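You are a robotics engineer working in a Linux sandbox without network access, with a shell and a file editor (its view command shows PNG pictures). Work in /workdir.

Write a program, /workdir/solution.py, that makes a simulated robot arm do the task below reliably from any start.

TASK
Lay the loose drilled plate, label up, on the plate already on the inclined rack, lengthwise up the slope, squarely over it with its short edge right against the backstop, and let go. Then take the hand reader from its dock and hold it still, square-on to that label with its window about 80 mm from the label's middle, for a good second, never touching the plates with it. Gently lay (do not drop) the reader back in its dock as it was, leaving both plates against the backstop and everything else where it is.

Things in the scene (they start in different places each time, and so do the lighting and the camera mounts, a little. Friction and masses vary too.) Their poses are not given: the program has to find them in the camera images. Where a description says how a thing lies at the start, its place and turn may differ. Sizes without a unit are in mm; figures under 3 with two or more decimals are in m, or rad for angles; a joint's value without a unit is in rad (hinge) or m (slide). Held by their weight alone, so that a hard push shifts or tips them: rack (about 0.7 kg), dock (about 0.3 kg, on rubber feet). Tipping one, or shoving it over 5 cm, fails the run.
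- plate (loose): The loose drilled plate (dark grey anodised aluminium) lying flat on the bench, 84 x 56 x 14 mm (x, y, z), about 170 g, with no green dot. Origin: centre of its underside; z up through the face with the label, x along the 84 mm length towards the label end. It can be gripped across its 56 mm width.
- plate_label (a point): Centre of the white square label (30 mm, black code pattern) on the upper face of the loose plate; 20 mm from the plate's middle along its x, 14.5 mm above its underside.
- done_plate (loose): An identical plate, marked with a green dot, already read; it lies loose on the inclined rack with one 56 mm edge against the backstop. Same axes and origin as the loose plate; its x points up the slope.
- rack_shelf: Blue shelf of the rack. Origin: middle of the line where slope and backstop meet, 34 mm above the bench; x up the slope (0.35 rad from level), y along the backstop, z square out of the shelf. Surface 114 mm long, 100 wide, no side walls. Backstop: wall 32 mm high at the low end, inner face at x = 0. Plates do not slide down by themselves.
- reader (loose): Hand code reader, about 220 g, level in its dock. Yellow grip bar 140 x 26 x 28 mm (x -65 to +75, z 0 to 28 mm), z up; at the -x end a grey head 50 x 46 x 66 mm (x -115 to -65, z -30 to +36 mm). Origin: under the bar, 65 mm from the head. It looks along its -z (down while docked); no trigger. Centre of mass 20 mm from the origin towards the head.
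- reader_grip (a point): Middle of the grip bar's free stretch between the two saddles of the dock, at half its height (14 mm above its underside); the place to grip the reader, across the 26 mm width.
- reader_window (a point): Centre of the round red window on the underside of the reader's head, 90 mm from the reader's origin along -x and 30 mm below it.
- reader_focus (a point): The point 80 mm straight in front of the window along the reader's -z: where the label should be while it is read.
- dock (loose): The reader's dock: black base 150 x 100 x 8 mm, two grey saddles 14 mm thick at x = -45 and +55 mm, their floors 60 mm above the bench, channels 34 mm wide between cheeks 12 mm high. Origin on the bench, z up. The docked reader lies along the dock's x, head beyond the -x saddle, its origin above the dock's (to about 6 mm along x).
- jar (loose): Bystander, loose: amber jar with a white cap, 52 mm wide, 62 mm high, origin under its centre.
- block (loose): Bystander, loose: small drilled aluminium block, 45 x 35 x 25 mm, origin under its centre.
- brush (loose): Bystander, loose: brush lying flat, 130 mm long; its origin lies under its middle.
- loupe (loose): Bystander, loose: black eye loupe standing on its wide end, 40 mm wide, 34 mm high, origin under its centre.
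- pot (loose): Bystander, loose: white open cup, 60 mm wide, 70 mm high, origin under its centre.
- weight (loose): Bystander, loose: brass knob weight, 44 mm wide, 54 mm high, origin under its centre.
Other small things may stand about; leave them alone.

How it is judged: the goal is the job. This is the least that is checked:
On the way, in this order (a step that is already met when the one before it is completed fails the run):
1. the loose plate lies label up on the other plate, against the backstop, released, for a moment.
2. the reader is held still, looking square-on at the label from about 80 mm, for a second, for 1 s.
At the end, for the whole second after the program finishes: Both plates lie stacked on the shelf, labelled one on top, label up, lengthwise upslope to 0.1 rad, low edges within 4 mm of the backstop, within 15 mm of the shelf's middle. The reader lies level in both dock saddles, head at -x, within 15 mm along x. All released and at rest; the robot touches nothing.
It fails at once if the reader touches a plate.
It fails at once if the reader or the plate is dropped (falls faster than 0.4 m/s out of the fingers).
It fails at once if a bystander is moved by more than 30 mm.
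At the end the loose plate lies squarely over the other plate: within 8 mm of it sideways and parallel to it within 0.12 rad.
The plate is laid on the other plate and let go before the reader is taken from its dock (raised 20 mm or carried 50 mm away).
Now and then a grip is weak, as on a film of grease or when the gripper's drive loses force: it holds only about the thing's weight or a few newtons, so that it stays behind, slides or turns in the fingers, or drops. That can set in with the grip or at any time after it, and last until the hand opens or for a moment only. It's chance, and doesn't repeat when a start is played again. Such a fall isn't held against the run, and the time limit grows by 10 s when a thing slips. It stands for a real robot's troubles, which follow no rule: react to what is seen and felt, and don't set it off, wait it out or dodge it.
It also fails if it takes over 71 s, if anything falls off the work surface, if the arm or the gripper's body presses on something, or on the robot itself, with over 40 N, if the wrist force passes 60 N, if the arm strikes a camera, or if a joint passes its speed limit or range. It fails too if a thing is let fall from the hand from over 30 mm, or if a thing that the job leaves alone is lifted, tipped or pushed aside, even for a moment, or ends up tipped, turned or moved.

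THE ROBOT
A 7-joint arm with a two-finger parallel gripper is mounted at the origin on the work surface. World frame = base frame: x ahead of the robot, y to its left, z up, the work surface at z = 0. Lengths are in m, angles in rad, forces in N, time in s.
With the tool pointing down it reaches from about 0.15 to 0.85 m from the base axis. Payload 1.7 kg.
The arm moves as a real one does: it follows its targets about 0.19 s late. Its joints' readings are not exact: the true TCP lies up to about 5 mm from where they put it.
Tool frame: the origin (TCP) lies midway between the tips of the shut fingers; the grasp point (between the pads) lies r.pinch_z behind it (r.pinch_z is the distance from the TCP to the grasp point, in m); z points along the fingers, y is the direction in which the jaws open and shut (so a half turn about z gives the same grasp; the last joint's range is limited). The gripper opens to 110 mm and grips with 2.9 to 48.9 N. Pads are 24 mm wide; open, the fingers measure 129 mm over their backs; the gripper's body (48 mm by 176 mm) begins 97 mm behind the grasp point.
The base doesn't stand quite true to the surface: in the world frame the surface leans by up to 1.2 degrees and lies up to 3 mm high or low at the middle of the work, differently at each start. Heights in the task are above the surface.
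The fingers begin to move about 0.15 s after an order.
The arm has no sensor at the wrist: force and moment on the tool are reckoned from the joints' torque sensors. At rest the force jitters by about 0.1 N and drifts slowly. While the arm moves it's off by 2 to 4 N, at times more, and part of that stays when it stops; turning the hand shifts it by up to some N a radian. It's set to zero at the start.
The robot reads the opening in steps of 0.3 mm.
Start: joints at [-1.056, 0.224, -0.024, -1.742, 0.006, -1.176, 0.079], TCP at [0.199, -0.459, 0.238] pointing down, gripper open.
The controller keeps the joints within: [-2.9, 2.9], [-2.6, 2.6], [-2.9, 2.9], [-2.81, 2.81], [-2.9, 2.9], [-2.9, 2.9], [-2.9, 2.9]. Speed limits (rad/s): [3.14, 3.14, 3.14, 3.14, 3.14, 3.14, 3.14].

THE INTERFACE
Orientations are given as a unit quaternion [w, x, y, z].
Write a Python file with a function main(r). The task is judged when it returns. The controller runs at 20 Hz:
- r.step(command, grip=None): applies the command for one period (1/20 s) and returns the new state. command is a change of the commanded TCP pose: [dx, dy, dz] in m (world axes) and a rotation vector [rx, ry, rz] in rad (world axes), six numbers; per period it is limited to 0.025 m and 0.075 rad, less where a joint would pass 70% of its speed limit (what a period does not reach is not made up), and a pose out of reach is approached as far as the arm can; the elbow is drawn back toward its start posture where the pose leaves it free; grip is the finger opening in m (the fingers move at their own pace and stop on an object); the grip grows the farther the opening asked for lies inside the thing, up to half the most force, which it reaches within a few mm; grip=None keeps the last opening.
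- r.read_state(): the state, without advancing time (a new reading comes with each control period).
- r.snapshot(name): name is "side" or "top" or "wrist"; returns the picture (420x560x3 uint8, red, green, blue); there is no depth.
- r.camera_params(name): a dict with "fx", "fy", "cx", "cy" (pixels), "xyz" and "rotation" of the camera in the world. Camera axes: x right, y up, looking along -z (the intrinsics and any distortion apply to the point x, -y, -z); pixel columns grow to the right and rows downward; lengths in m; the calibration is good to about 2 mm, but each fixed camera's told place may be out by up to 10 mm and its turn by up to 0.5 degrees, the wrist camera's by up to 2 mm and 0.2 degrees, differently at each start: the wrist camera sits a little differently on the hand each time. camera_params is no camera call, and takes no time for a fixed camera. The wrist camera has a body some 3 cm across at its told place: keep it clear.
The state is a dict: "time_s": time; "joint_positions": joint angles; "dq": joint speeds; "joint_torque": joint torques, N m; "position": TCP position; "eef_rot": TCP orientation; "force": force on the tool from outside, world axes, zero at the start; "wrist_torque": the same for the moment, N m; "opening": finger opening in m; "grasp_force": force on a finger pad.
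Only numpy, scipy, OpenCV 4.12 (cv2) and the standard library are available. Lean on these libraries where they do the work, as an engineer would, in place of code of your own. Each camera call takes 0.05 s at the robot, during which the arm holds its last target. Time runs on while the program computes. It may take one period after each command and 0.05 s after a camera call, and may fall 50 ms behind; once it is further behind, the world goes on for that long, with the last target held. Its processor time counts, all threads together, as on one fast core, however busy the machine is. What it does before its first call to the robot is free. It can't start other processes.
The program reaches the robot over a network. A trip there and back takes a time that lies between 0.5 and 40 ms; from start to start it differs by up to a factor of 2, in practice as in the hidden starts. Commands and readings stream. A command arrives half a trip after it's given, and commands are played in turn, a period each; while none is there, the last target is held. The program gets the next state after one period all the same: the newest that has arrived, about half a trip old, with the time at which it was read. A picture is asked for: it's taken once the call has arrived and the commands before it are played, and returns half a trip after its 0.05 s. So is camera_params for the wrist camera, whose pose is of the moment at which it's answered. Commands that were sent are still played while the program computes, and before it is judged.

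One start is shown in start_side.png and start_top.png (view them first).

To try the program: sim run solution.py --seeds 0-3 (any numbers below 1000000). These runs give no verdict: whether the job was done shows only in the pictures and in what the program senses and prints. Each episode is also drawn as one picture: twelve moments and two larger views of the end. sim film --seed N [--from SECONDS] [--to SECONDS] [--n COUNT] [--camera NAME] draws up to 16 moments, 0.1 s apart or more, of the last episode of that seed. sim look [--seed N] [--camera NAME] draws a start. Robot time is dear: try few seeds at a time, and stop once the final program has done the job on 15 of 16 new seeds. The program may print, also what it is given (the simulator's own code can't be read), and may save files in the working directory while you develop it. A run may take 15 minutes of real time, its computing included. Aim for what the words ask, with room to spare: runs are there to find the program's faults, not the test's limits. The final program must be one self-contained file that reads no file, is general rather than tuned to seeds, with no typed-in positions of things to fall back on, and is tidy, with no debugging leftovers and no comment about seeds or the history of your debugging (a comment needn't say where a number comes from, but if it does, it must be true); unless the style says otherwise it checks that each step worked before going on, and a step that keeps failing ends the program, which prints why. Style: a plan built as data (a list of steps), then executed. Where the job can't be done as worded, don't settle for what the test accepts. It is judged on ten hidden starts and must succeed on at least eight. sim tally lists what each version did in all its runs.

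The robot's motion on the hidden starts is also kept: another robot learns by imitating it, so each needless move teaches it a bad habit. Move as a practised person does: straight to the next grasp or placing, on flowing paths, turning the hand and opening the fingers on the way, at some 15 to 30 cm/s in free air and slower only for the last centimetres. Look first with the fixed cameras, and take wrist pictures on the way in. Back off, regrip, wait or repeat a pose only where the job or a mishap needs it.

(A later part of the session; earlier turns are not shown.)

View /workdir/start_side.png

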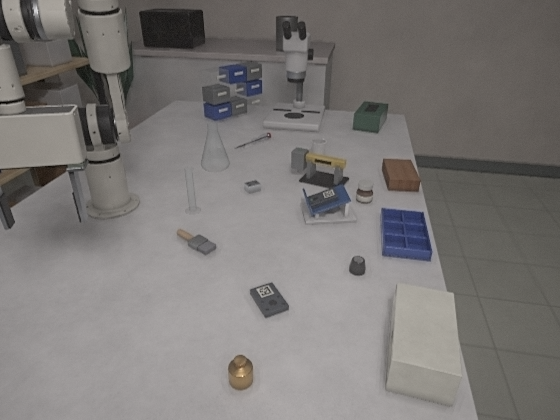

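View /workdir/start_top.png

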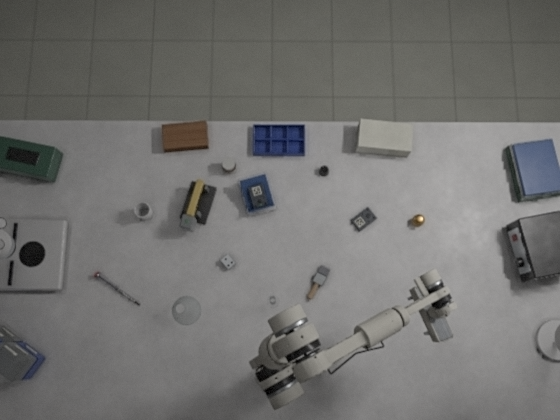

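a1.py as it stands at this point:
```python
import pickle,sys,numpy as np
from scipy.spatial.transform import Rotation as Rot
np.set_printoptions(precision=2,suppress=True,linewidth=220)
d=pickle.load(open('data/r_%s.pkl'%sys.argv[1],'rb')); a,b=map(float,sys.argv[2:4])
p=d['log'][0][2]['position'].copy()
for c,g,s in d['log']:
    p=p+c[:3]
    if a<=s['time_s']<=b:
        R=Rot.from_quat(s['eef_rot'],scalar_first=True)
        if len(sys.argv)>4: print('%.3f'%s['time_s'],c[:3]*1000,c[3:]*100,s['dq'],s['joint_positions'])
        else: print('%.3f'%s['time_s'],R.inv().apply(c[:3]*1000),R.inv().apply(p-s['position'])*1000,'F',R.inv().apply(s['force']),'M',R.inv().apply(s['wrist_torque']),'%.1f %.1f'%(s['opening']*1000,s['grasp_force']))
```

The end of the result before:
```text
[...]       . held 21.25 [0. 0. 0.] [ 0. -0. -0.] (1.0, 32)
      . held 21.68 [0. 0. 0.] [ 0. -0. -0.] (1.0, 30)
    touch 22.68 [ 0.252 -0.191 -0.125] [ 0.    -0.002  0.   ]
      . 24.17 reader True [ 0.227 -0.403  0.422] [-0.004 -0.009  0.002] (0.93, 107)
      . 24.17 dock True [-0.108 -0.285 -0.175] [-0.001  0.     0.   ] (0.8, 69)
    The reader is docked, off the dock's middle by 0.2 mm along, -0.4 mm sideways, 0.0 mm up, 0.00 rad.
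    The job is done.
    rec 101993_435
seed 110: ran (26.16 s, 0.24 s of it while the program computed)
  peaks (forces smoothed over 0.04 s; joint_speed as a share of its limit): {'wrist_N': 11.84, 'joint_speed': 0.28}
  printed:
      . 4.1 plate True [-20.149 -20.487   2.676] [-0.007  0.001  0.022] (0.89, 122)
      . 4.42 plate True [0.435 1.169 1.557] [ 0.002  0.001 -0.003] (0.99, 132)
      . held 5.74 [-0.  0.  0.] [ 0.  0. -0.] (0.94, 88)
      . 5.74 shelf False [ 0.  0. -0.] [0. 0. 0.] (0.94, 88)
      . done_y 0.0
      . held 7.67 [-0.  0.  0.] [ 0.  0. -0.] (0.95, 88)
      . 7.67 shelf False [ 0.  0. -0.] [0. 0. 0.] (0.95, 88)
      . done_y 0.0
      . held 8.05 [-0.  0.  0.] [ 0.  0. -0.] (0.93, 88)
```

```bash
cd /workdir && sed -n '1100,1150p' solution.py; python3 a1.py 125299_438 11.4 13.6; grep -n "seed 126" -A45 last.log | cut -c1-160
```

```bash
cd /workdir && grep -n "seed 122" -A70 last.log | cut -c1-160; python3 a1.py 100982_489 3.5 5.8; python3 a1.py 100982_489 3.5 5.8 q
```

```text
                      lambda views: find_reader(views, [DOCKED, UPRIGHT]), 0.55)


# ---------------------------------------------------------------- the plan

# A step is done if it is `needed`. If it fails, `recover` is run and the plan goes on from the step `again`.
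Step = namedtuple("Step", "name action needed recover again")

PLAN = [
    Step("survey the bench", Job.survey, Job.always, None, "survey the bench"),
    Step("grip the plate", Job.grip_plate, Job.plate_is_wanted, Job.recover_plate, "grip the plate"),
    Step("lay the plate on the rack", Job.lay_plate, Job.is_carrying, Job.recover_plate, "grip the plate"),
    Step("check the stack", Job.check_stack, Job.always, Job.recover_plate, "grip the plate"),
    Step("grip the reader", Job.grip_reader, Job.reader_is_wanted, Job.recover_reader, "grip the reader"),
    Step("read the label", Job.read_label, Job.label_is_unread, Job.recover_reader, "grip the reader"),
    Step("lay the reader in its dock", Job.dock_reader, Job.is_carrying, Job.recover_reader, "grip the reader"),
    Step("withdraw the hand", Job.withdraw, Job.hand_is_low, None, "withdraw the hand"),
    Step("check the dock", Job.check_dock, Job.always, Job.recover_reader, "grip the reader"),
]
TRIES = 4


def execute(plan, job):
    names, failures, index = [step.name for step in plan], Counter(), 0
    while index < len(plan):
        step = plan[index]
        try:
            if step.needed(job):
                step.action(job)
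            index += 1
        except Failure as why:
            print(f"At {job.arm.state['time_s']:.1f} s I could not {step.name}: {why}.")
            failures[step.name] += 1
            job.arm.wary = None
            if step.recover:
                step.recover(job)
            if failures[step.name] == TRIES:
                raise Failure(f"I could not {step.name} in {TRIES} tries") from why
            index = names.index(step.again)


def main(r):
    cv2.setNumThreads(1)
    try:
        execute(PLAN, Job(r))
        print("The job is done.")
    except Failure as why:
        print(f"Giving up: {why}.")
11.417 [-0.01 -0.01  3.8 ] [-0.5  -0.62 20.08] F [ 0.76 -0.47 -2.28] M [ 0.01  0.08 -0.  ] 52.1 0.0
11.467 [-0.   -0.    2.24] [-0.34 -0.32 16.85] F [-0.5  -0.88 -1.71] M [ 0.04 -0.   -0.01] 52.1 0.0
11.517 [-0.   -0.    0.66] [-0.32 -0.2  12.77] F [-1.05 -0.67 -1.93] M [ 0.03 -0.03 -0.  ] 52.1 0.0
11.567 [0. 0. 0.] [-0.25 -0.17  8.74] F [ 0.24 -0.62 -2.38] M [ 0.03  0.05 -0.02] 52.1 0.0
11.617 [0. 0. 0.] [-0.12 -0.14  5.63] F [ 0.33 -0.2  -1.75] M [ 0.    0.06 -0.01] 52.1 0.0
11.667 [0. 0. 0.] [-0.02 -0.13  3.52] F [ 0.53 -0.41 -1.82] M [ 0.01  0.05 -0.  ] 52.1 0.0
11.717 [0. 0. 0.] [-0.02 -0.2   2.28] F [ 0.48 -0.57 -2.04] M [ 0.02  0.04 -0.01] 50.9 0.0
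11.767 [0. 0. 0.] [-0.09 -0.31  1.61] F [ 0.49 -0.38 -2.49] M [ 0.01  0.06 -0.01] 45.5 0.0
11.817 [0. 0. 0.] [-0.16 -0.41  1.27] F [ 0.26 -0.19 -2.64] M [ 0.    0.05 -0.01] 38.3 0.0
11.867 [0. 0. 0.] [-0.21 -0.47  1.08] F [ 0.01 -0.47 -2.45] M [ 0.    0.05 -0.  ] 30.8 0.0
11.917 [0. 0. 0.] [-0.25 -0.38  0.96] F [-0.37 -1.46 -5.11] M [ 0.18  0.01 -0.03] 25.7 24.4
11.967 [0. 0. 0.] [-0.26 -0.4   0.92] F [-1.05 -2.76 -9.9 ] M [ 0.52 -0.25 -0.03] 25.7 24.4
12.100 [ 0.    0.   -1.47] [-0.25 -0.4  -0.58] F [ -1.82  -3.9  -12.73] M [ 0.72 -0.34 -0.04] 25.7 24.4
12.150 [ 0.    0.   -2.13] [-0.25 -0.39 -2.7 ] F [ -1.65  -3.73 -11.63] M [ 0.69 -0.33 -0.03] 25.7 24.4
12.200 [ 0.01  0.01 -4.3 ] [-0.26 -0.42 -6.96] F [-0.75 -1.83 -6.  ] M [ 0.32 -0.1  -0.04] 25.7 24.4
12.250 [ 0.01  0.01 -6.12] [ -0.26  -0.41 -12.98] F [-0.05 -0.09  0.69] M [-0.02  0.04 -0.01] 25.7 24.4
12.300 [ 0.01  0.   -7.86] [  0.25   0.06 -19.99] F [-0.36  0.09  1.57] M [-0.03  0.01  0.01] 25.7 24.4
12.350 [ -0.02  -0.03 -12.84] [  1.24   0.89 -30.62] F [-0.28 -0.13  3.45] M [ 0.03 -0.02 -0.01] 25.7 24.4
12.400 [-0.82 -0.59 20.98] [ 0.93  0.69 -5.35] F [ 0.49 -0.76  4.42] M [ 0.04  0.02 -0.01] 25.7 24.4
12.450 [-0.39 -0.28  9.64] [ 0.24  0.05 10.63] F [-1.53 -0.81  2.84] M [ 0.09 -0.13 -0.01] 25.7 24.4
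12.500 [ -0.19  -0.   -10.64] [-1.46 -1.49  3.93] F [-0.92 -0.32  1.45] M [-0.01 -0.04 -0.01] 25.7 24.4
12.550 [0. 0. 0.] [-2.33 -2.26  3.27] F [-0.67 -0.57  1.8 ] M [ 0.   -0.01 -0.01] 25.7 24.4
12.600 [0. 0. 0.] [-1.87 -1.67  1.55] F [0.12 0.18 1.12] M [-0.03  0.04 -0.  ] 25.7 24.4
12.650 [0. 0. 0.] [-0.9  -0.77  0.52] F [ 0.52 -0.31  0.08] M [ 0.01  0.06 -0.  ] 25.7 24.4
12.700 [0. 0. 0.] [-0.4  -0.45  0.17] F [ 0.63  0.6  -0.3 ] M [-0.04  0.07  0.  ] 25.7 24.4
12.750 [0. 0. 0.] [-0.21 -0.41  0.03] F [ 1.    0.72 -0.03] M [-0.05  0.09  0.  ] 25.7 24.4
12.875 [0.68 0.54 0.04] [ 0.63  0.19 -0.15] F [ 0.58  0.82 -0.16] M [-0.06  0.07  0.01] 25.7 24.4
12.925 [0.81 0.65 0.98] [1.48 0.89 0.75] F [ 0.31  0.76 -0.07] M [-0.06  0.05  0.01] 25.7 24.4
12.975 [0.23 0.18 1.97] [1.68 1.04 2.71] F [ 0.31  0.88 -0.02] M [-0.06  0.05  0.01] 25.7 24.4
13.025 [0.03 0.03 2.  ] [1.65 1.02 4.67] F [ 0.15  0.52 -0.17] M [-0.03  0.04  0.  ] 25.7 24.4
13.075 [-0. -0.  2.] [1.35 0.79 6.32] F [ 0.29  0.22 -0.96] M [-0.03  0.05  0.  ] 25.7 24.4
13.125 [-0.01 -0.    1.91] [0.94 0.46 7.32] F [-0.26 -0.42 -0.92] M [-0.    0.03 -0.  ] 25.7 24.4
13.175 [-0.   -0.    0.89] [0.5  0.11 6.89] F [-0.43  0.03 -0.82] M [-0.03  0.01  0.01] 25.7 24.4
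13.225 [-0.   -0.    0.75] [ 0.02 -0.26  6.11] F [-0.54  0.44 -0.91] M [-0.05  0.02  0.01] 25.7 24.4
13.275 [-0.   -0.    0.75] [-0.38 -0.59  5.37] F [-0.06  0.2  -0.2 ] M [-0.04  0.04  0.  ] 25.7 24.4
13.325 [-0.   -0.    0.75] [-0.49 -0.67  4.7 ] F [-0.6   0.18 -0.5 ] M [-0.04  0.02  0.  ] 25.7 24.4
13.375 [-0.   -0.    0.75] [-0.39 -0.59  4.19] F [-0.08 -0.   -0.76] M [-0.02  0.04  0.  ] 25.7 24.4
13.425 [-0.   -0.    0.75] [-0.24 -0.49  3.83] F [ 0.31 -0.17 -1.35] M [-0.01  0.07 -0.01] 25.7 24.4
13.475 [-0.   -0.    0.75] [-0.16 -0.44  3.64] F [ 0.04 -0.03 -1.09] M [-0.02  0.06 -0.  ] 25.7 24.4
13.525 [-0.   -0.    0.75] [-0.13 -0.42  3.54] F [-0.19 -0.17 -0.99] M [-0.01  0.05 -0.  ] 25.7 24.4
13.575 [-0.   -0.    0.75] [-0.13 -0.42  3.51] F [ 0.07 -0.97 -1.2 ] M [ 0.01  0.06 -0.01] 25.7 24.4
185:seed 126: ran (26.19 s, 0.4 s of it while the program computed)
186-  peaks (forces smoothed over 0.04 s; joint_speed as a share of its limit): {'wrist_N': 16.84, 'joint_speed': 0.23}
187-  printed:
188-      . 2.94 plate True [-2.771  9.034 -1.56 ] [-0.001  0.001  0.03 ] (0.97, 132)
189-      . 3.23 plate True [ 0.209 -0.101 -2.959] [ 0.001 -0.001  0.   ] (0.97, 132)
190-      . held 4.58 [0. 0. 0.] [-0. -0.  0.] (0.97, 88)
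191-      . 4.58 shelf False [-0.  0.  0.] [-0. -0.  0.] (0.97, 88)
192-      . done_y 0.0
193-      . held 5.72 [0. 0. 0.] [-0. -0.  0.] (0.95, 88)
194-      . 5.72 shelf True [-5.784  8.659 -4.57 ] [-0.001  0.     0.009] (1.0, 38)
195-      . done_y -3.88
196-      . held 5.99 [0. 0. 0.] [-0. -0.  0.] (0.94, 88)
197-      . 5.99 shelf True [ 2.104 -2.433  0.218] [ 0.     0.001 -0.007] (1.0, 68)
198-      . done_y -3.11
199-      . held 6.58 [0. 0. 0.] [-0. -0.  0.] (0.92, 88)
200-      . 6.58 shelf True [ 1.284 -0.797 -1.74 ] [ 0.    -0.001 -0.007] (0.98, 46)
201-      . done_y -3.11
202-    touch 7.28 [ 0.998 -0.392  1.953] [-0.001 -0.002  0.001]
203-      . 8.41 plate True [-0.727 -0.116 -0.333] [-0.005  0.005 -0.002] (0.94, 88)
204-      . 8.41 shelf True [-1.649 -0.339  2.206] [-0.013 -0.003 -0.007] (0.98, 63)
205-      . done_y -3.11
206-    The plate is stacked, to within -0.0 mm along, 0.3 mm sideways, 0.2 mm up, 0.01 rad.
207-      . 10.73 reader True [-2.906  2.172  1.072] [-0.012 -0.002  0.005] (0.74, 105)
208-      . 10.73 dock True [-3.48   0.594 -0.247] [ 0.008 -0.     0.007] (0.88, 69)
209-      . 11.12 reader True [-0.461  1.421 -2.199] [ 0.002  0.005 -0.002] (1.0, 107)
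210-      . 11.12 dock True [-0.708  0.635 -3.077] [0.003 0.001 0.   ] (0.88, 60)
211-    At 12.5 s I could not read the label: the hand bumped into something.
212-      . held 12.82 [ 0. -0.  0.] [ 0.  0. -0.] (0.91, 34)
213-    touch 13.72 [ 0.093 -0.42   0.003] [-0.    -0.001  0.   ]
214-      . 14.41 reader True [-0.045 -0.23  -0.168] [-0.01   0.003 -0.   ] (1.0, 58)
215-      . 14.41 dock True [ 0.194  1.099 -1.536] [ 0.     0.001 -0.   ] (0.9, 50)
216-    FOUND 14.41 reader [ 0.527 -0.245  0.06   0.32  -0.    -0.001]
217-      . held 15.53 [0. 0. 0.] [0. 0. 0.] (1.0, 32)
218-      . held 15.86 [0. 0. 0.] [0. 0. 0.] (1.0, 32)
219-      . held 17.59 [0. 0. 0.] [0. 0. 0.] (1.0, 32)
220-      . held 18.57 [0. 0. 0.] [0. 0. 0.] (1.0, 32)
221-      . held 18.75 [0. 0. 0.] [0. 0. 0.] (0.97, 34)
222-      . held 18.93 [0. 0. 0.] [0. 0. 0.] (0.97, 32)
223-      . held 19.11 [0. 0. 0.] [0. 0. 0.] (1.0, 32)
224-      . held 19.29 [0. 0. 0.] [0. 0. 0.] (0.97, 32)
225-      . held 19.47 [0. 0. 0.] [0. 0. 0.] (0.94, 34)
226-      . held 19.65 [0. 0. 0.] [0. 0. 0.] (0.97, 32)
227-      . held 19.83 [0. 0. 0.] [0. 0. 0.] (1.0, 32)
228-    The reader was held on the label, to within -0.3 mm along, -1.5 mm sideways, 0.4 mm up, 0.00 rad.
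229-      . held 21.91 [0. 0. 0.] [0. 0. 0.] (0.94, 34)
230-      . held 22.39 [0. 0. 0.] [0. 0. 0.] (1.0, 32)
--
300:seed 126 drawn, picture: /workdir/pics/film_108_126.png
301-6 run
```

```text
237:seed 122: ran (29.01 s, 0.39 s of it while the program computed)
238-  peaks (forces smoothed over 0.04 s; joint_speed as a share of its limit): {'wrist_N': 15.87, 'joint_speed': 0.47}
239-  printed:
240-      . 3.18 plate True [-24.921   3.606  -3.177] [ 0.001 -0.001 -0.033] (0.9, 132)
241-      . 3.57 plate True [ 1.243  0.679 -3.405] [0.001 0.004 0.002] (0.92, 132)
242-    RESYNC 4.42 [0.13  2.98  2.283] [ 0.005  0.001 -0.   ]
243-      . held 4.88 [ 0. -0.  0.] [ 0.  0. -0.] (0.95, 88)
244-      . 4.88 shelf False [-0.  0.  0.] [-0. -0.  0.] (0.95, 88)
245-      . done_y 0.0
246-      . held 6.22 [ 0. -0.  0.] [ 0.  0. -0.] (0.94, 88)
247-      . 6.22 shelf True [ 0.543 -7.906 -1.894] [ 0.003 -0.     0.032] (0.98, 51)
248-      . done_y 3.34
249-      . held 6.95 [ 0. -0.  0.] [ 0.  0. -0.] (0.94, 88)
250-      . 6.95 shelf True [-0.118  1.129  0.382] [ 0.005 -0.003  0.002] (1.0, 61)
251-      . done_y 2.98
252-      . held 8.23 [ 0. -0.  0.] [ 0.  0. -0.] (0.97, 88)
253-      . 8.23 shelf True [-0.113  1.496 -0.97 ] [ 0.005  0.002 -0.011] (1.0, 45)
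254-      . done_y 2.98
255-    touch 8.88 [-0.581  1.9    1.216] [-0.006 -0.005  0.001]
256-      . 9.76 plate True [-0.57   0.16  -0.057] [0.001 0.012 0.001] (0.95, 88)
257-      . 9.76 shelf True [ 1.748 -0.481  0.563] [-0.009 -0.004  0.006] (0.98, 65)
258-      . done_y 2.98
259-    The plate is stacked, to within -0.1 mm along, 2.5 mm sideways, 0.4 mm up, 0.01 rad.
260-      . 11.58 reader True [-6.996 -2.995 -5.502] [ 0.003 -0.006  0.082] (0.79, 105)
261-      . 11.58 dock True [-1.55   1.06   1.206] [-0.002  0.005 -0.002] (0.88, 69)
262-      . 11.96 reader True [ 0.884 -1.433 -1.693] [-0.002 -0.003  0.001] (0.93, 107)
263-      . 11.96 dock True [ 0.663 -0.822 -1.685] [-0.001 -0.002 -0.002] (0.91, 69)
264-    RESYNC 12.86 [-1.928  1.612 -1.671] [-0.005 -0.002  0.   ]
265-      . held 13.31 [ 0. -0.  0.] [-0.  0. -0.] (0.94, 34)
266-      . held 13.63 [ 0. -0.  0.] [-0.  0. -0.] (0.97, 34)
267-    SLID 14.86 [-0.499  0.096 -4.088] [0.    0.002 0.   ] (0.94, 34)
268-    At 14.9 s I could not read the label: the reader slides in the fingers.
269-      . held 16.23 [0. 0. 0.] [0. 0. 0.] (1.0, 32)
270-      . held 16.66 [0. 0. 0.] [0. 0. 0.] (1.0, 32)
271-    touch 17.61 [ 0.389  0.494 -0.217] [ 0.001 -0.001 -0.   ]
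272-      . 18.28 reader True [-0.201 -1.079 -0.762] [-0.037  0.02  -0.002] (0.95, 65)
273-      . 18.28 dock True [-0.046 -0.752 -1.272] [ 0.    -0.    -0.001] (0.9, 50)
274-    FOUND 18.28 reader [ 0.527  0.198  0.055 -0.284 -0.004  0.   ]
275-      . held 19.46 [ 0. -0.  0.] [-0.  0.  0.] (1.0, 32)
276-      . held 19.79 [ 0. -0.  0.] [-0.  0.  0.] (1.0, 32)
277-      . held 21.02 [ 0. -0.  0.] [-0.  0.  0.] (1.0, 32)
278-      . held 21.96 [ 0. -0.  0.] [-0.  0.  0.] (1.0, 32)
279-      . held 22.14 [ 0. -0.  0.] [-0.  0.  0.] (0.97, 32)
280-      . held 22.32 [ 0. -0.  0.] [-0.  0.  0.] (1.0, 32)
281-      . held 22.51 [ 0. -0.  0.] [-0.  0.  0.] (1.0, 32)
282-      . held 22.69 [ 0. -0.  0.] [-0.  0.  0.] (1.0, 32)
283-      . held 22.88 [ 0. -0.  0.] [-0.  0.  0.] (1.0, 32)
284-      . held 23.05 [ 0. -0.  0.] [-0.  0.  0.] (1.0, 32)
285-      . held 23.23 [ 0. -0.  0.] [-0.  0.  0.] (1.0, 32)
286-    The reader was held on the label, to within -0.7 mm along, 1.1 mm sideways, 0.0 mm up, 0.00 rad.
287-      . held 24.8 [ 0. -0.  0.] [-0.  0.  0.] (0.91, 34)
288-      . held 25.23 [ 0. -0.  0.] [-0.  0.  0.] (1.0, 32)
289-    touch 26.18 [ 0.322  0.538 -0.11 ] [ 0.001 -0.001 -0.   ]
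290-      . 27.55 reader True [-0.027  0.087 -0.731] [-0.005 -0.001 -0.002] (0.93, 107)
291-      . 27.55 dock True [ 0.272  0.201 -1.141] [-0.001  0.     0.   ] (0.9, 61)
292-    The reader is docked, off the dock's middle by 2.1 mm along, 0.4 mm sideways, 0.0 mm up, 0.00 rad.
293-    The job is done.
294-    rec 100982_489
295-seed 107 drawn, picture: /workdir/pics/film_108_107.png
296-seed 108 drawn, picture: /workdir/pics/film_108_108.png
297-seed 109 drawn, picture: /workdir/pics/film_108_109.png
298-seed 110 drawn, picture: /workdir/pics/film_108_110.png
299:seed 122 drawn, picture: /workdir/pics/film_108_122.png
300-seed 126 drawn, picture: /workdir/pics/film_108_126.png
301-6 run
3.617 [ 0.73 -0.39 10.51] [-1.92 -2.09 30.82] F [ 0.74 -0.04 -0.54] M [-0.02  0.09 -0.01] 82.0 0.0
3.667 [ 0.49 -0.27  7.21] [-0.29 -2.14 29.91] F [ 0.31 -0.05 -1.22] M [-0.02  0.08 -0.01] 82.0 0.0
3.717 [ 0.07 -0.04  4.19] [ 0.76 -1.42 27.55] F [ 0.96 -0.25 -2.33] M [-0.01  0.12 -0.03] 82.0 0.0
3.767 [0.01 0.   4.  ] [ 1.25 -0.59 25.07] F [ 0.9  -0.25 -1.82] M [-0.01  0.12 -0.02] 82.0 0.0
3.817 [0.01 0.01 3.98] [ 0.94 -0.11 22.64] F [ 1.06  0.2  -1.08] M [-0.03  0.11 -0.  ] 82.0 0.0
3.867 [0.01 0.   2.96] [ 0.44  0.12 19.66] F [ 0.91 -0.24 -1.12] M [-0.    0.11 -0.02] 82.0 0.0
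3.917 [0.   0.   1.13] [ 0.15  0.26 15.5 ] F [ 0.42 -0.69 -1.48] M [ 0.02  0.08 -0.03] 82.0 0.0
3.967 [0.   0.   0.16] [ 0.04  0.33 11.08] F [ 0.88 -0.36 -1.75] M [-0.01  0.13 -0.02] 82.0 0.0
4.017 [0. 0. 0.] [-0.05  0.31  7.36] F [ 1.31  0.08 -0.7 ] M [-0.02  0.11 -0.01] 82.0 0.0
4.067 [0. 0. 0.] [-0.13  0.28  4.68] F [ 1.4  -0.29 -1.46] M [-0.01  0.17 -0.02] 82.0 0.0
4.117 [0. 0. 0.] [-0.13  0.3   3.  ] F [ 1.2   0.29 -1.57] M [-0.06  0.15  0.  ] 82.0 0.0
4.167 [0. 0. 0.] [-0.12  0.81  2.44] F [ 2.31 -2.14 -6.46] M [ 0.85  0.27 -0.03] 80.7 2.4
4.217 [0. 0. 0.] [-0.04  2.15  2.35] F [ 1.45 -2.43 -3.67] M [ 0.71  0.13 -0.03] 75.4 1.7
4.267 [0. 0. 0.] [-0.08  2.79  2.28] F [ 1.85 -3.28 -4.85] M [ 0.98  0.13 -0.04] 68.5 2.5
4.317 [0. 0. 0.] [-0.17  3.01  2.26] F [ 1.42 -1.16 -6.97] M [ 0.37  0.1  -0.03] 60.6 5.2
4.367 [0. 0. 0.] [-0.13  2.99  2.26] F [ 1.8  -2.94 -5.82] M [ 0.81  0.18 -0.01] 55.9 25.7
4.417 [0. 0. 0.] [-0.13  2.99  2.26] F [ 1.7  -2.87 -6.73] M [ 0.81  0.2  -0.01] 55.9 25.8
4.550 [-0.01 -0.01 -1.71] [-0.14  2.98  0.55] F [ 2.07 -2.57 -6.86] M [ 0.78  0.24 -0.01] 55.9 25.8
4.600 [-0.01 -0.01 -1.82] [-0.16  2.97 -1.27] F [ 1.89 -2.82 -6.27] M [ 0.8   0.21 -0.01] 55.9 25.8
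4.650 [-0.03 -0.02 -4.42] [-0.19  2.95 -5.69] F [ 1.8  -2.95 -5.13] M [ 0.84  0.22 -0.02] 55.9 25.7
4.700 [-0.05 -0.03 -6.07] [ -0.25   2.86 -11.72] F [ 1.05 -3.16 -1.95] M [ 0.79 -0.02 -0.05] 55.9 25.0
4.750 [-0.04 -0.01 -7.88] [ -0.97   1.4  -19.3 ] F [ 0.92 -0.72  2.81] M [ 0.04  0.04 -0.04] 55.9 24.4
4.800 [ -0.02   0.03 -12.84] [ -2.13   0.   -30.52] F [ 1.19 -0.59  3.65] M [ 0.04  0.04 -0.05] 55.9 24.4
4.933 [ -0.02   0.03 -15.8 ] [ -1.93  -0.22 -31.13] F [ 1.41 -0.22  2.71] M [ 0.03  0.04 -0.03] 55.9 24.4
4.983 [ -0.08   0.   -17.52] [ -0.79   0.26 -41.88] F [ 0.4  -0.39  4.25] M [ 0.06 -0.09 -0.01] 55.9 24.4
5.033 [ -0.04  -0.   -13.44] [ -0.58   0.09 -48.3 ] F [0.51 0.02 3.74] M [ 0.03 -0.04  0.  ] 55.9 24.4
5.083 [  0.67  -0.18 -12.31] [ -0.16  -0.61 -51.43] F [ 1.06 -0.28  4.18] M [ 0.03  0.02 -0.02] 55.9 24.4
5.133 [  1.68  -0.47 -10.44] [  1.7   -1.34 -50.44] F [0.59 0.01 5.1 ] M [ 0.03 -0.05 -0.  ] 55.9 24.4
5.183 [ 2.27 -0.64 -8.19] [  4.42  -1.97 -46.03] F [0.38 0.36 3.81] M [ 0.01 -0.05  0.01] 55.9 24.4
5.233 [ 2.92 -0.8  -7.23] [  7.5   -2.57 -40.71] F [ 0.77 -0.06  1.58] M [ 0.01 -0.   -0.01] 55.9 24.4
5.283 [ 3.95 -1.02 -6.91] [ 11.01  -3.43 -36.08] F [ 0.3  -1.78  2.52] M [ 0.12 -0.05 -0.07] 55.9 24.4
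5.333 [ 4.36 -1.03 -5.51] [ 14.12  -4.02 -31.38] F [-0.19 -0.67  2.62] M [ 0.06 -0.09 -0.02] 55.9 24.4
5.383 [ 4.4  -0.91 -4.29] [ 16.37  -4.11 -26.7 ] F [-0.4  -0.93  2.17] M [ 0.06 -0.09 -0.02] 55.9 24.4
5.433 [ 4.44 -0.75 -3.33] [ 17.92  -3.83 -22.18] F [-0.7   0.13  2.66] M [ 0.   -0.12  0.02] 55.9 24.4
5.483 [ 4.48 -0.57 -2.68] [ 18.94  -3.25 -18.09] F [-0.99 -1.12  2.87] M [ 0.08 -0.13 -0.02] 55.9 24.4
5.533 [ 4.5  -0.38 -2.14] [ 19.88  -2.23 -14.26] F [-0.96 -0.59  2.2 ] M [ 0.05 -0.11 -0.01] 55.9 24.4
5.583 [ 4.51 -0.17 -1.69] [ 20.68  -0.89 -10.84] F [-1.46 -0.4   2.08] M [ 0.04 -0.16  0.01] 55.9 24.4
5.633 [ 4.51  0.05 -1.3 ] [20.94  0.26 -8.15] F [-1.84 -0.09  1.7 ] M [ 0.02 -0.16  0.02] 55.9 24.4
5.683 [ 4.49  0.27 -0.97] [20.88  1.26 -6.04] F [-2.32 -0.68  2.26] M [ 0.04 -0.2   0.01] 55.9 24.4
5.733 [ 4.47  0.49 -0.69] [20.71  2.23 -4.32] F [-1.28 -1.42  2.4 ] M [ 0.09 -0.16 -0.02] 55.9 24.4
5.783 [ 4.43  0.71 -0.44] [20.48  3.22 -2.85] F [-1.35 -1.27  2.24] M [ 0.08 -0.16 -0.02] 55.9 24.4
3.617 [ -0.41  -0.65 -10.51] [ 0.04 -0.21  0.11] [ 0.04  0.29 -0.02 -0.   -0.02  0.27  0.09] [-0.    0.68  0.09 -1.53 -0.06 -0.94  2.74]
3.667 [-0.28 -0.44 -7.21] [ 0.03 -0.14  0.08] [ 0.02  0.2  -0.02 -0.02 -0.02  0.24  0.05] [-0.    0.69  0.08 -1.53 -0.06 -0.92  2.75]
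3.717 [-0.02 -0.05 -4.19] [ 0.   -0.02  0.01] [ 0.01  0.17 -0.03 -0.05 -0.02  0.28  0.03] [ 0.    0.7   0.08 -1.53 -0.06 -0.91  2.75]
3.767 [ 0.02  0.01 -4.  ] [-0.  0.  0.] [ 0.    0.16 -0.03 -0.07 -0.01  0.27  0.01] [ 0.    0.71  0.08 -1.53 -0.06 -0.9   2.75]
3.817 [ 0.02  0.01 -3.98] [-0.  0.  0.] [ 0.    0.15 -0.03 -0.08 -0.01  0.23  0.  ] [ 0.    0.71  0.08 -1.54 -0.07 -0.88  2.75]
3.867 [ 0.02  0.01 -2.96] [-0.  0.  0.] [ 0.    0.14 -0.02 -0.06 -0.01  0.2   0.  ] [ 0.    0.72  0.08 -1.54 -0.07 -0.87  2.75]
3.917 [ 0.01  0.   -1.13] [-0.  0.  0.] [ 0.01  0.13 -0.02 -0.04 -0.    0.18  0.  ] [ 0.    0.73  0.08 -1.54 -0.07 -0.86  2.75]
3.967 [ 0.    0.   -0.16] [-0.  0.  0.] [ 0.01  0.11 -0.02 -0.03 -0.    0.14  0.  ] [ 0.    0.73  0.08 -1.55 -0.07 -0.85  2.75]
4.017 [0. 0. 0.] [-0.  0.  0.] [ 0.01  0.09 -0.01 -0.02 -0.    0.11 -0.  ] [ 0.    0.74  0.08 -1.55 -0.07 -0.85  2.75]
4.067 [0. 0. 0.] [-0.  0.  0.] [ 0.01  0.06 -0.01 -0.01  0.    0.07 -0.  ] [ 0.    0.74  0.08 -1.55 -0.07 -0.84  2.75]
4.117 [0. 0. 0.] [-0.  0.  0.] [ 0.01  0.04 -0.01 -0.01 -0.    0.05  0.  ] [ 0.    0.75  0.08 -1.55 -0.07 -0.84  2.75]
4.167 [0. 0. 0.] [-0.  0.  0.] [ 0.    0.02 -0.03  0.01 -0.05  0.04  0.  ] [ 0.    0.75  0.08 -1.55 -0.07 -0.84  2.75]
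4.217 [0. 0. 0.] [-0.  0.  0.] [-0.    0.   -0.02  0.    0.    0.03 -0.01] [ 0.    0.75  0.07 -1.55 -0.07 -0.84  2.75]
4.267 [0. 0. 0.] [-0.  0.  0.] [ 0.    0.   -0.01 -0.   -0.    0.02 -0.01] [ 0.    0.75  0.07 -1.55 -0.07 -0.84  2.75]
4.317 [0. 0. 0.] [-0.  0.  0.] [ 0.   -0.    0.01 -0.01 -0.03 -0.    0.03] [ 0.    0.75  0.07 -1.55 -0.07 -0.84  2.75]
4.367 [0. 0. 0.] [-0.  0.  0.] [ 0.    0.   -0.01 -0.   -0.    0.    0.  ] [ 0.    0.75  0.07 -1.55 -0.07 -0.84  2.75]
4.417 [0. 0. 0.] [-0.  0.  0.] [ 0.    0.   -0.01  0.    0.01 -0.   -0.  ] [ 0.    0.75  0.07 -1.55 -0.07 -0.84  2.75]
4.550 [-0.01  0.    1.71] [ 0. -0.  0.] [ 0.    0.   -0.01 -0.    0.01  0.   -0.  ] [ 0.    0.75  0.07 -1.55 -0.07 -0.84  2.75]
4.600 [-0.01  0.    1.82] [ 0. -0.  0.] [ 0.    0.   -0.    0.    0.01  0.   -0.  ] [ 0.    0.75  0.07 -1.55 -0.07 -0.84  2.75]
4.650 [-0.01  0.    4.42] [ 0. -0.  0.] [ 0.    0.   -0.    0.    0.01  0.   -0.01] [ 0.    0.75  0.07 -1.55 -0.07 -0.84  2.75]
4.700 [-0.02  0.    6.07] [ 0. -0.  0.] [ 0.   -0.    0.    0.    0.02 -0.02 -0.01] [ 0.    0.75  0.07 -1.55 -0.07 -0.84  2.75]
4.750 [-0.03  0.    7.88] [ 0. -0.  0.] [ 0.02 -0.03 -0.   -0.    0.08 -0.13 -0.01] [ 0.    0.75  0.07 -1.55 -0.06 -0.84  2.75]
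4.800 [-0.04  0.   12.84] [ 0. -0.  0.] [ 0.01 -0.08 -0.    0.    0.02 -0.14 -0.01] [ 0.01  0.74  0.07 -1.55 -0.06 -0.85  2.75]
4.933 [-0.05  0.   15.8 ] [-0. -0.  0.] [ 0.   -0.18  0.01  0.08  0.02 -0.19 -0.01] [ 0.01  0.72  0.07 -1.54 -0.06 -0.87  2.75]
4.983 [-0.06  0.   17.52] [-0.  0. -0.] [-0.   -0.16  0.01  0.07  0.02 -0.19 -0.01] [ 0.01  0.72  0.07 -1.54 -0.06 -0.88  2.75]
5.033 [-0.06 -0.02 13.44] [-0.    0.    0.03] [-0.   -0.2   0.01  0.08  0.03 -0.32 -0.02] [ 0.01  0.71  0.07 -1.53 -0.06 -0.9   2.74]
5.083 [-0.57 -0.51 12.3 ] [-0.06  0.11  0.84] [ 0.   -0.26  0.01  0.12  0.03 -0.41 -0.02] [ 0.01  0.7   0.07 -1.53 -0.06 -0.91  2.74]
5.133 [-1.31 -1.23 10.43] [-0.14  0.26  2.03] [-0.   -0.3   0.02  0.15  0.02 -0.43 -0.05] [ 0.01  0.68  0.07 -1.52 -0.05 -0.93  2.74]
5.183 [-1.74 -1.66  8.18] [-0.2   0.34  2.72] [-0.01 -0.3   0.03  0.16  0.01 -0.44 -0.11] [ 0.01  0.67  0.07 -1.51 -0.05 -0.96  2.74]
5.233 [-2.22 -2.13  7.21] [-0.27  0.43  3.49] [-0.04 -0.29  0.05  0.15 -0.   -0.44 -0.21] [ 0.    0.65  0.08 -1.51 -0.05 -0.98  2.73]
5.283 [-2.97 -2.86  6.89] [-0.39  0.57  4.69] [-0.06 -0.26  0.07  0.13 -0.01 -0.42 -0.33] [ 0.    0.64  0.08 -1.5  -0.05 -1.    2.72]
5.333 [-3.24 -3.13  5.5 ] [-0.46  0.6   5.13] [-0.09 -0.24  0.1   0.1  -0.07 -0.39 -0.46] [-0.    0.62  0.08 -1.49 -0.06 -1.02  2.7 ]
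5.383 [-3.23 -3.12  4.29] [-0.49  0.57  5.12] [-0.11 -0.22  0.12  0.06 -0.1  -0.37 -0.61] [-0.01  0.61  0.09 -1.49 -0.06 -1.04  2.67]
5.433 [-3.23 -3.12  3.35] [-0.52  0.55  5.12] [-0.13 -0.2   0.14  0.03 -0.13 -0.33 -0.72] [-0.01  0.6   0.09 -1.49 -0.07 -1.06  2.64]
5.483 [-3.22 -3.12  2.73] [-0.54  0.52  5.12] [-0.13 -0.19  0.14 -0.   -0.15 -0.29 -0.8 ] [-0.02  0.59  0.1  -1.49 -0.07 -1.07  2.6 ]
5.533 [-3.22 -3.12  2.21] [-0.57  0.49  5.11] [-0.13 -0.17  0.14 -0.01 -0.17 -0.25 -0.85] [-0.03  0.58  0.11 -1.49 -0.08 -1.09  2.56]
5.583 [-3.21 -3.11  1.79] [-0.59  0.46  5.11] [-0.13 -0.16  0.14 -0.05 -0.18 -0.2  -0.89] [-0.03  0.57  0.12 -1.49 -0.09 -1.1   2.51]
5.633 [-3.21 -3.11  1.44] [-0.61  0.43  5.1 ] [-0.12 -0.15  0.13 -0.09 -0.18 -0.16 -0.91] [-0.04  0.57  0.12 -1.49 -0.1  -1.11  2.47]
5.683 [-3.21 -3.11  1.14] [-0.63  0.4   5.1 ] [-0.11 -0.14  0.12 -0.12 -0.19 -0.12 -0.92] [-0.04  0.56  0.13 -1.5  -0.11 -1.11  2.42]
5.733 [-3.2  -3.11  0.88] [-0.65  0.36  5.09] [-0.1  -0.14  0.11 -0.14 -0.2  -0.08 -0.92] [-0.05  0.55  0.13 -1.5  -0.12 -1.12  2.38]
5.783 [-3.2  -3.1   0.66] [-0.67  0.33  5.09] [-0.1  -0.14  0.1  -0.16 -0.2  -0.05 -0.92] [-0.06  0.55  0.14 -1.51 -0.13 -1.12  2.33]
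```

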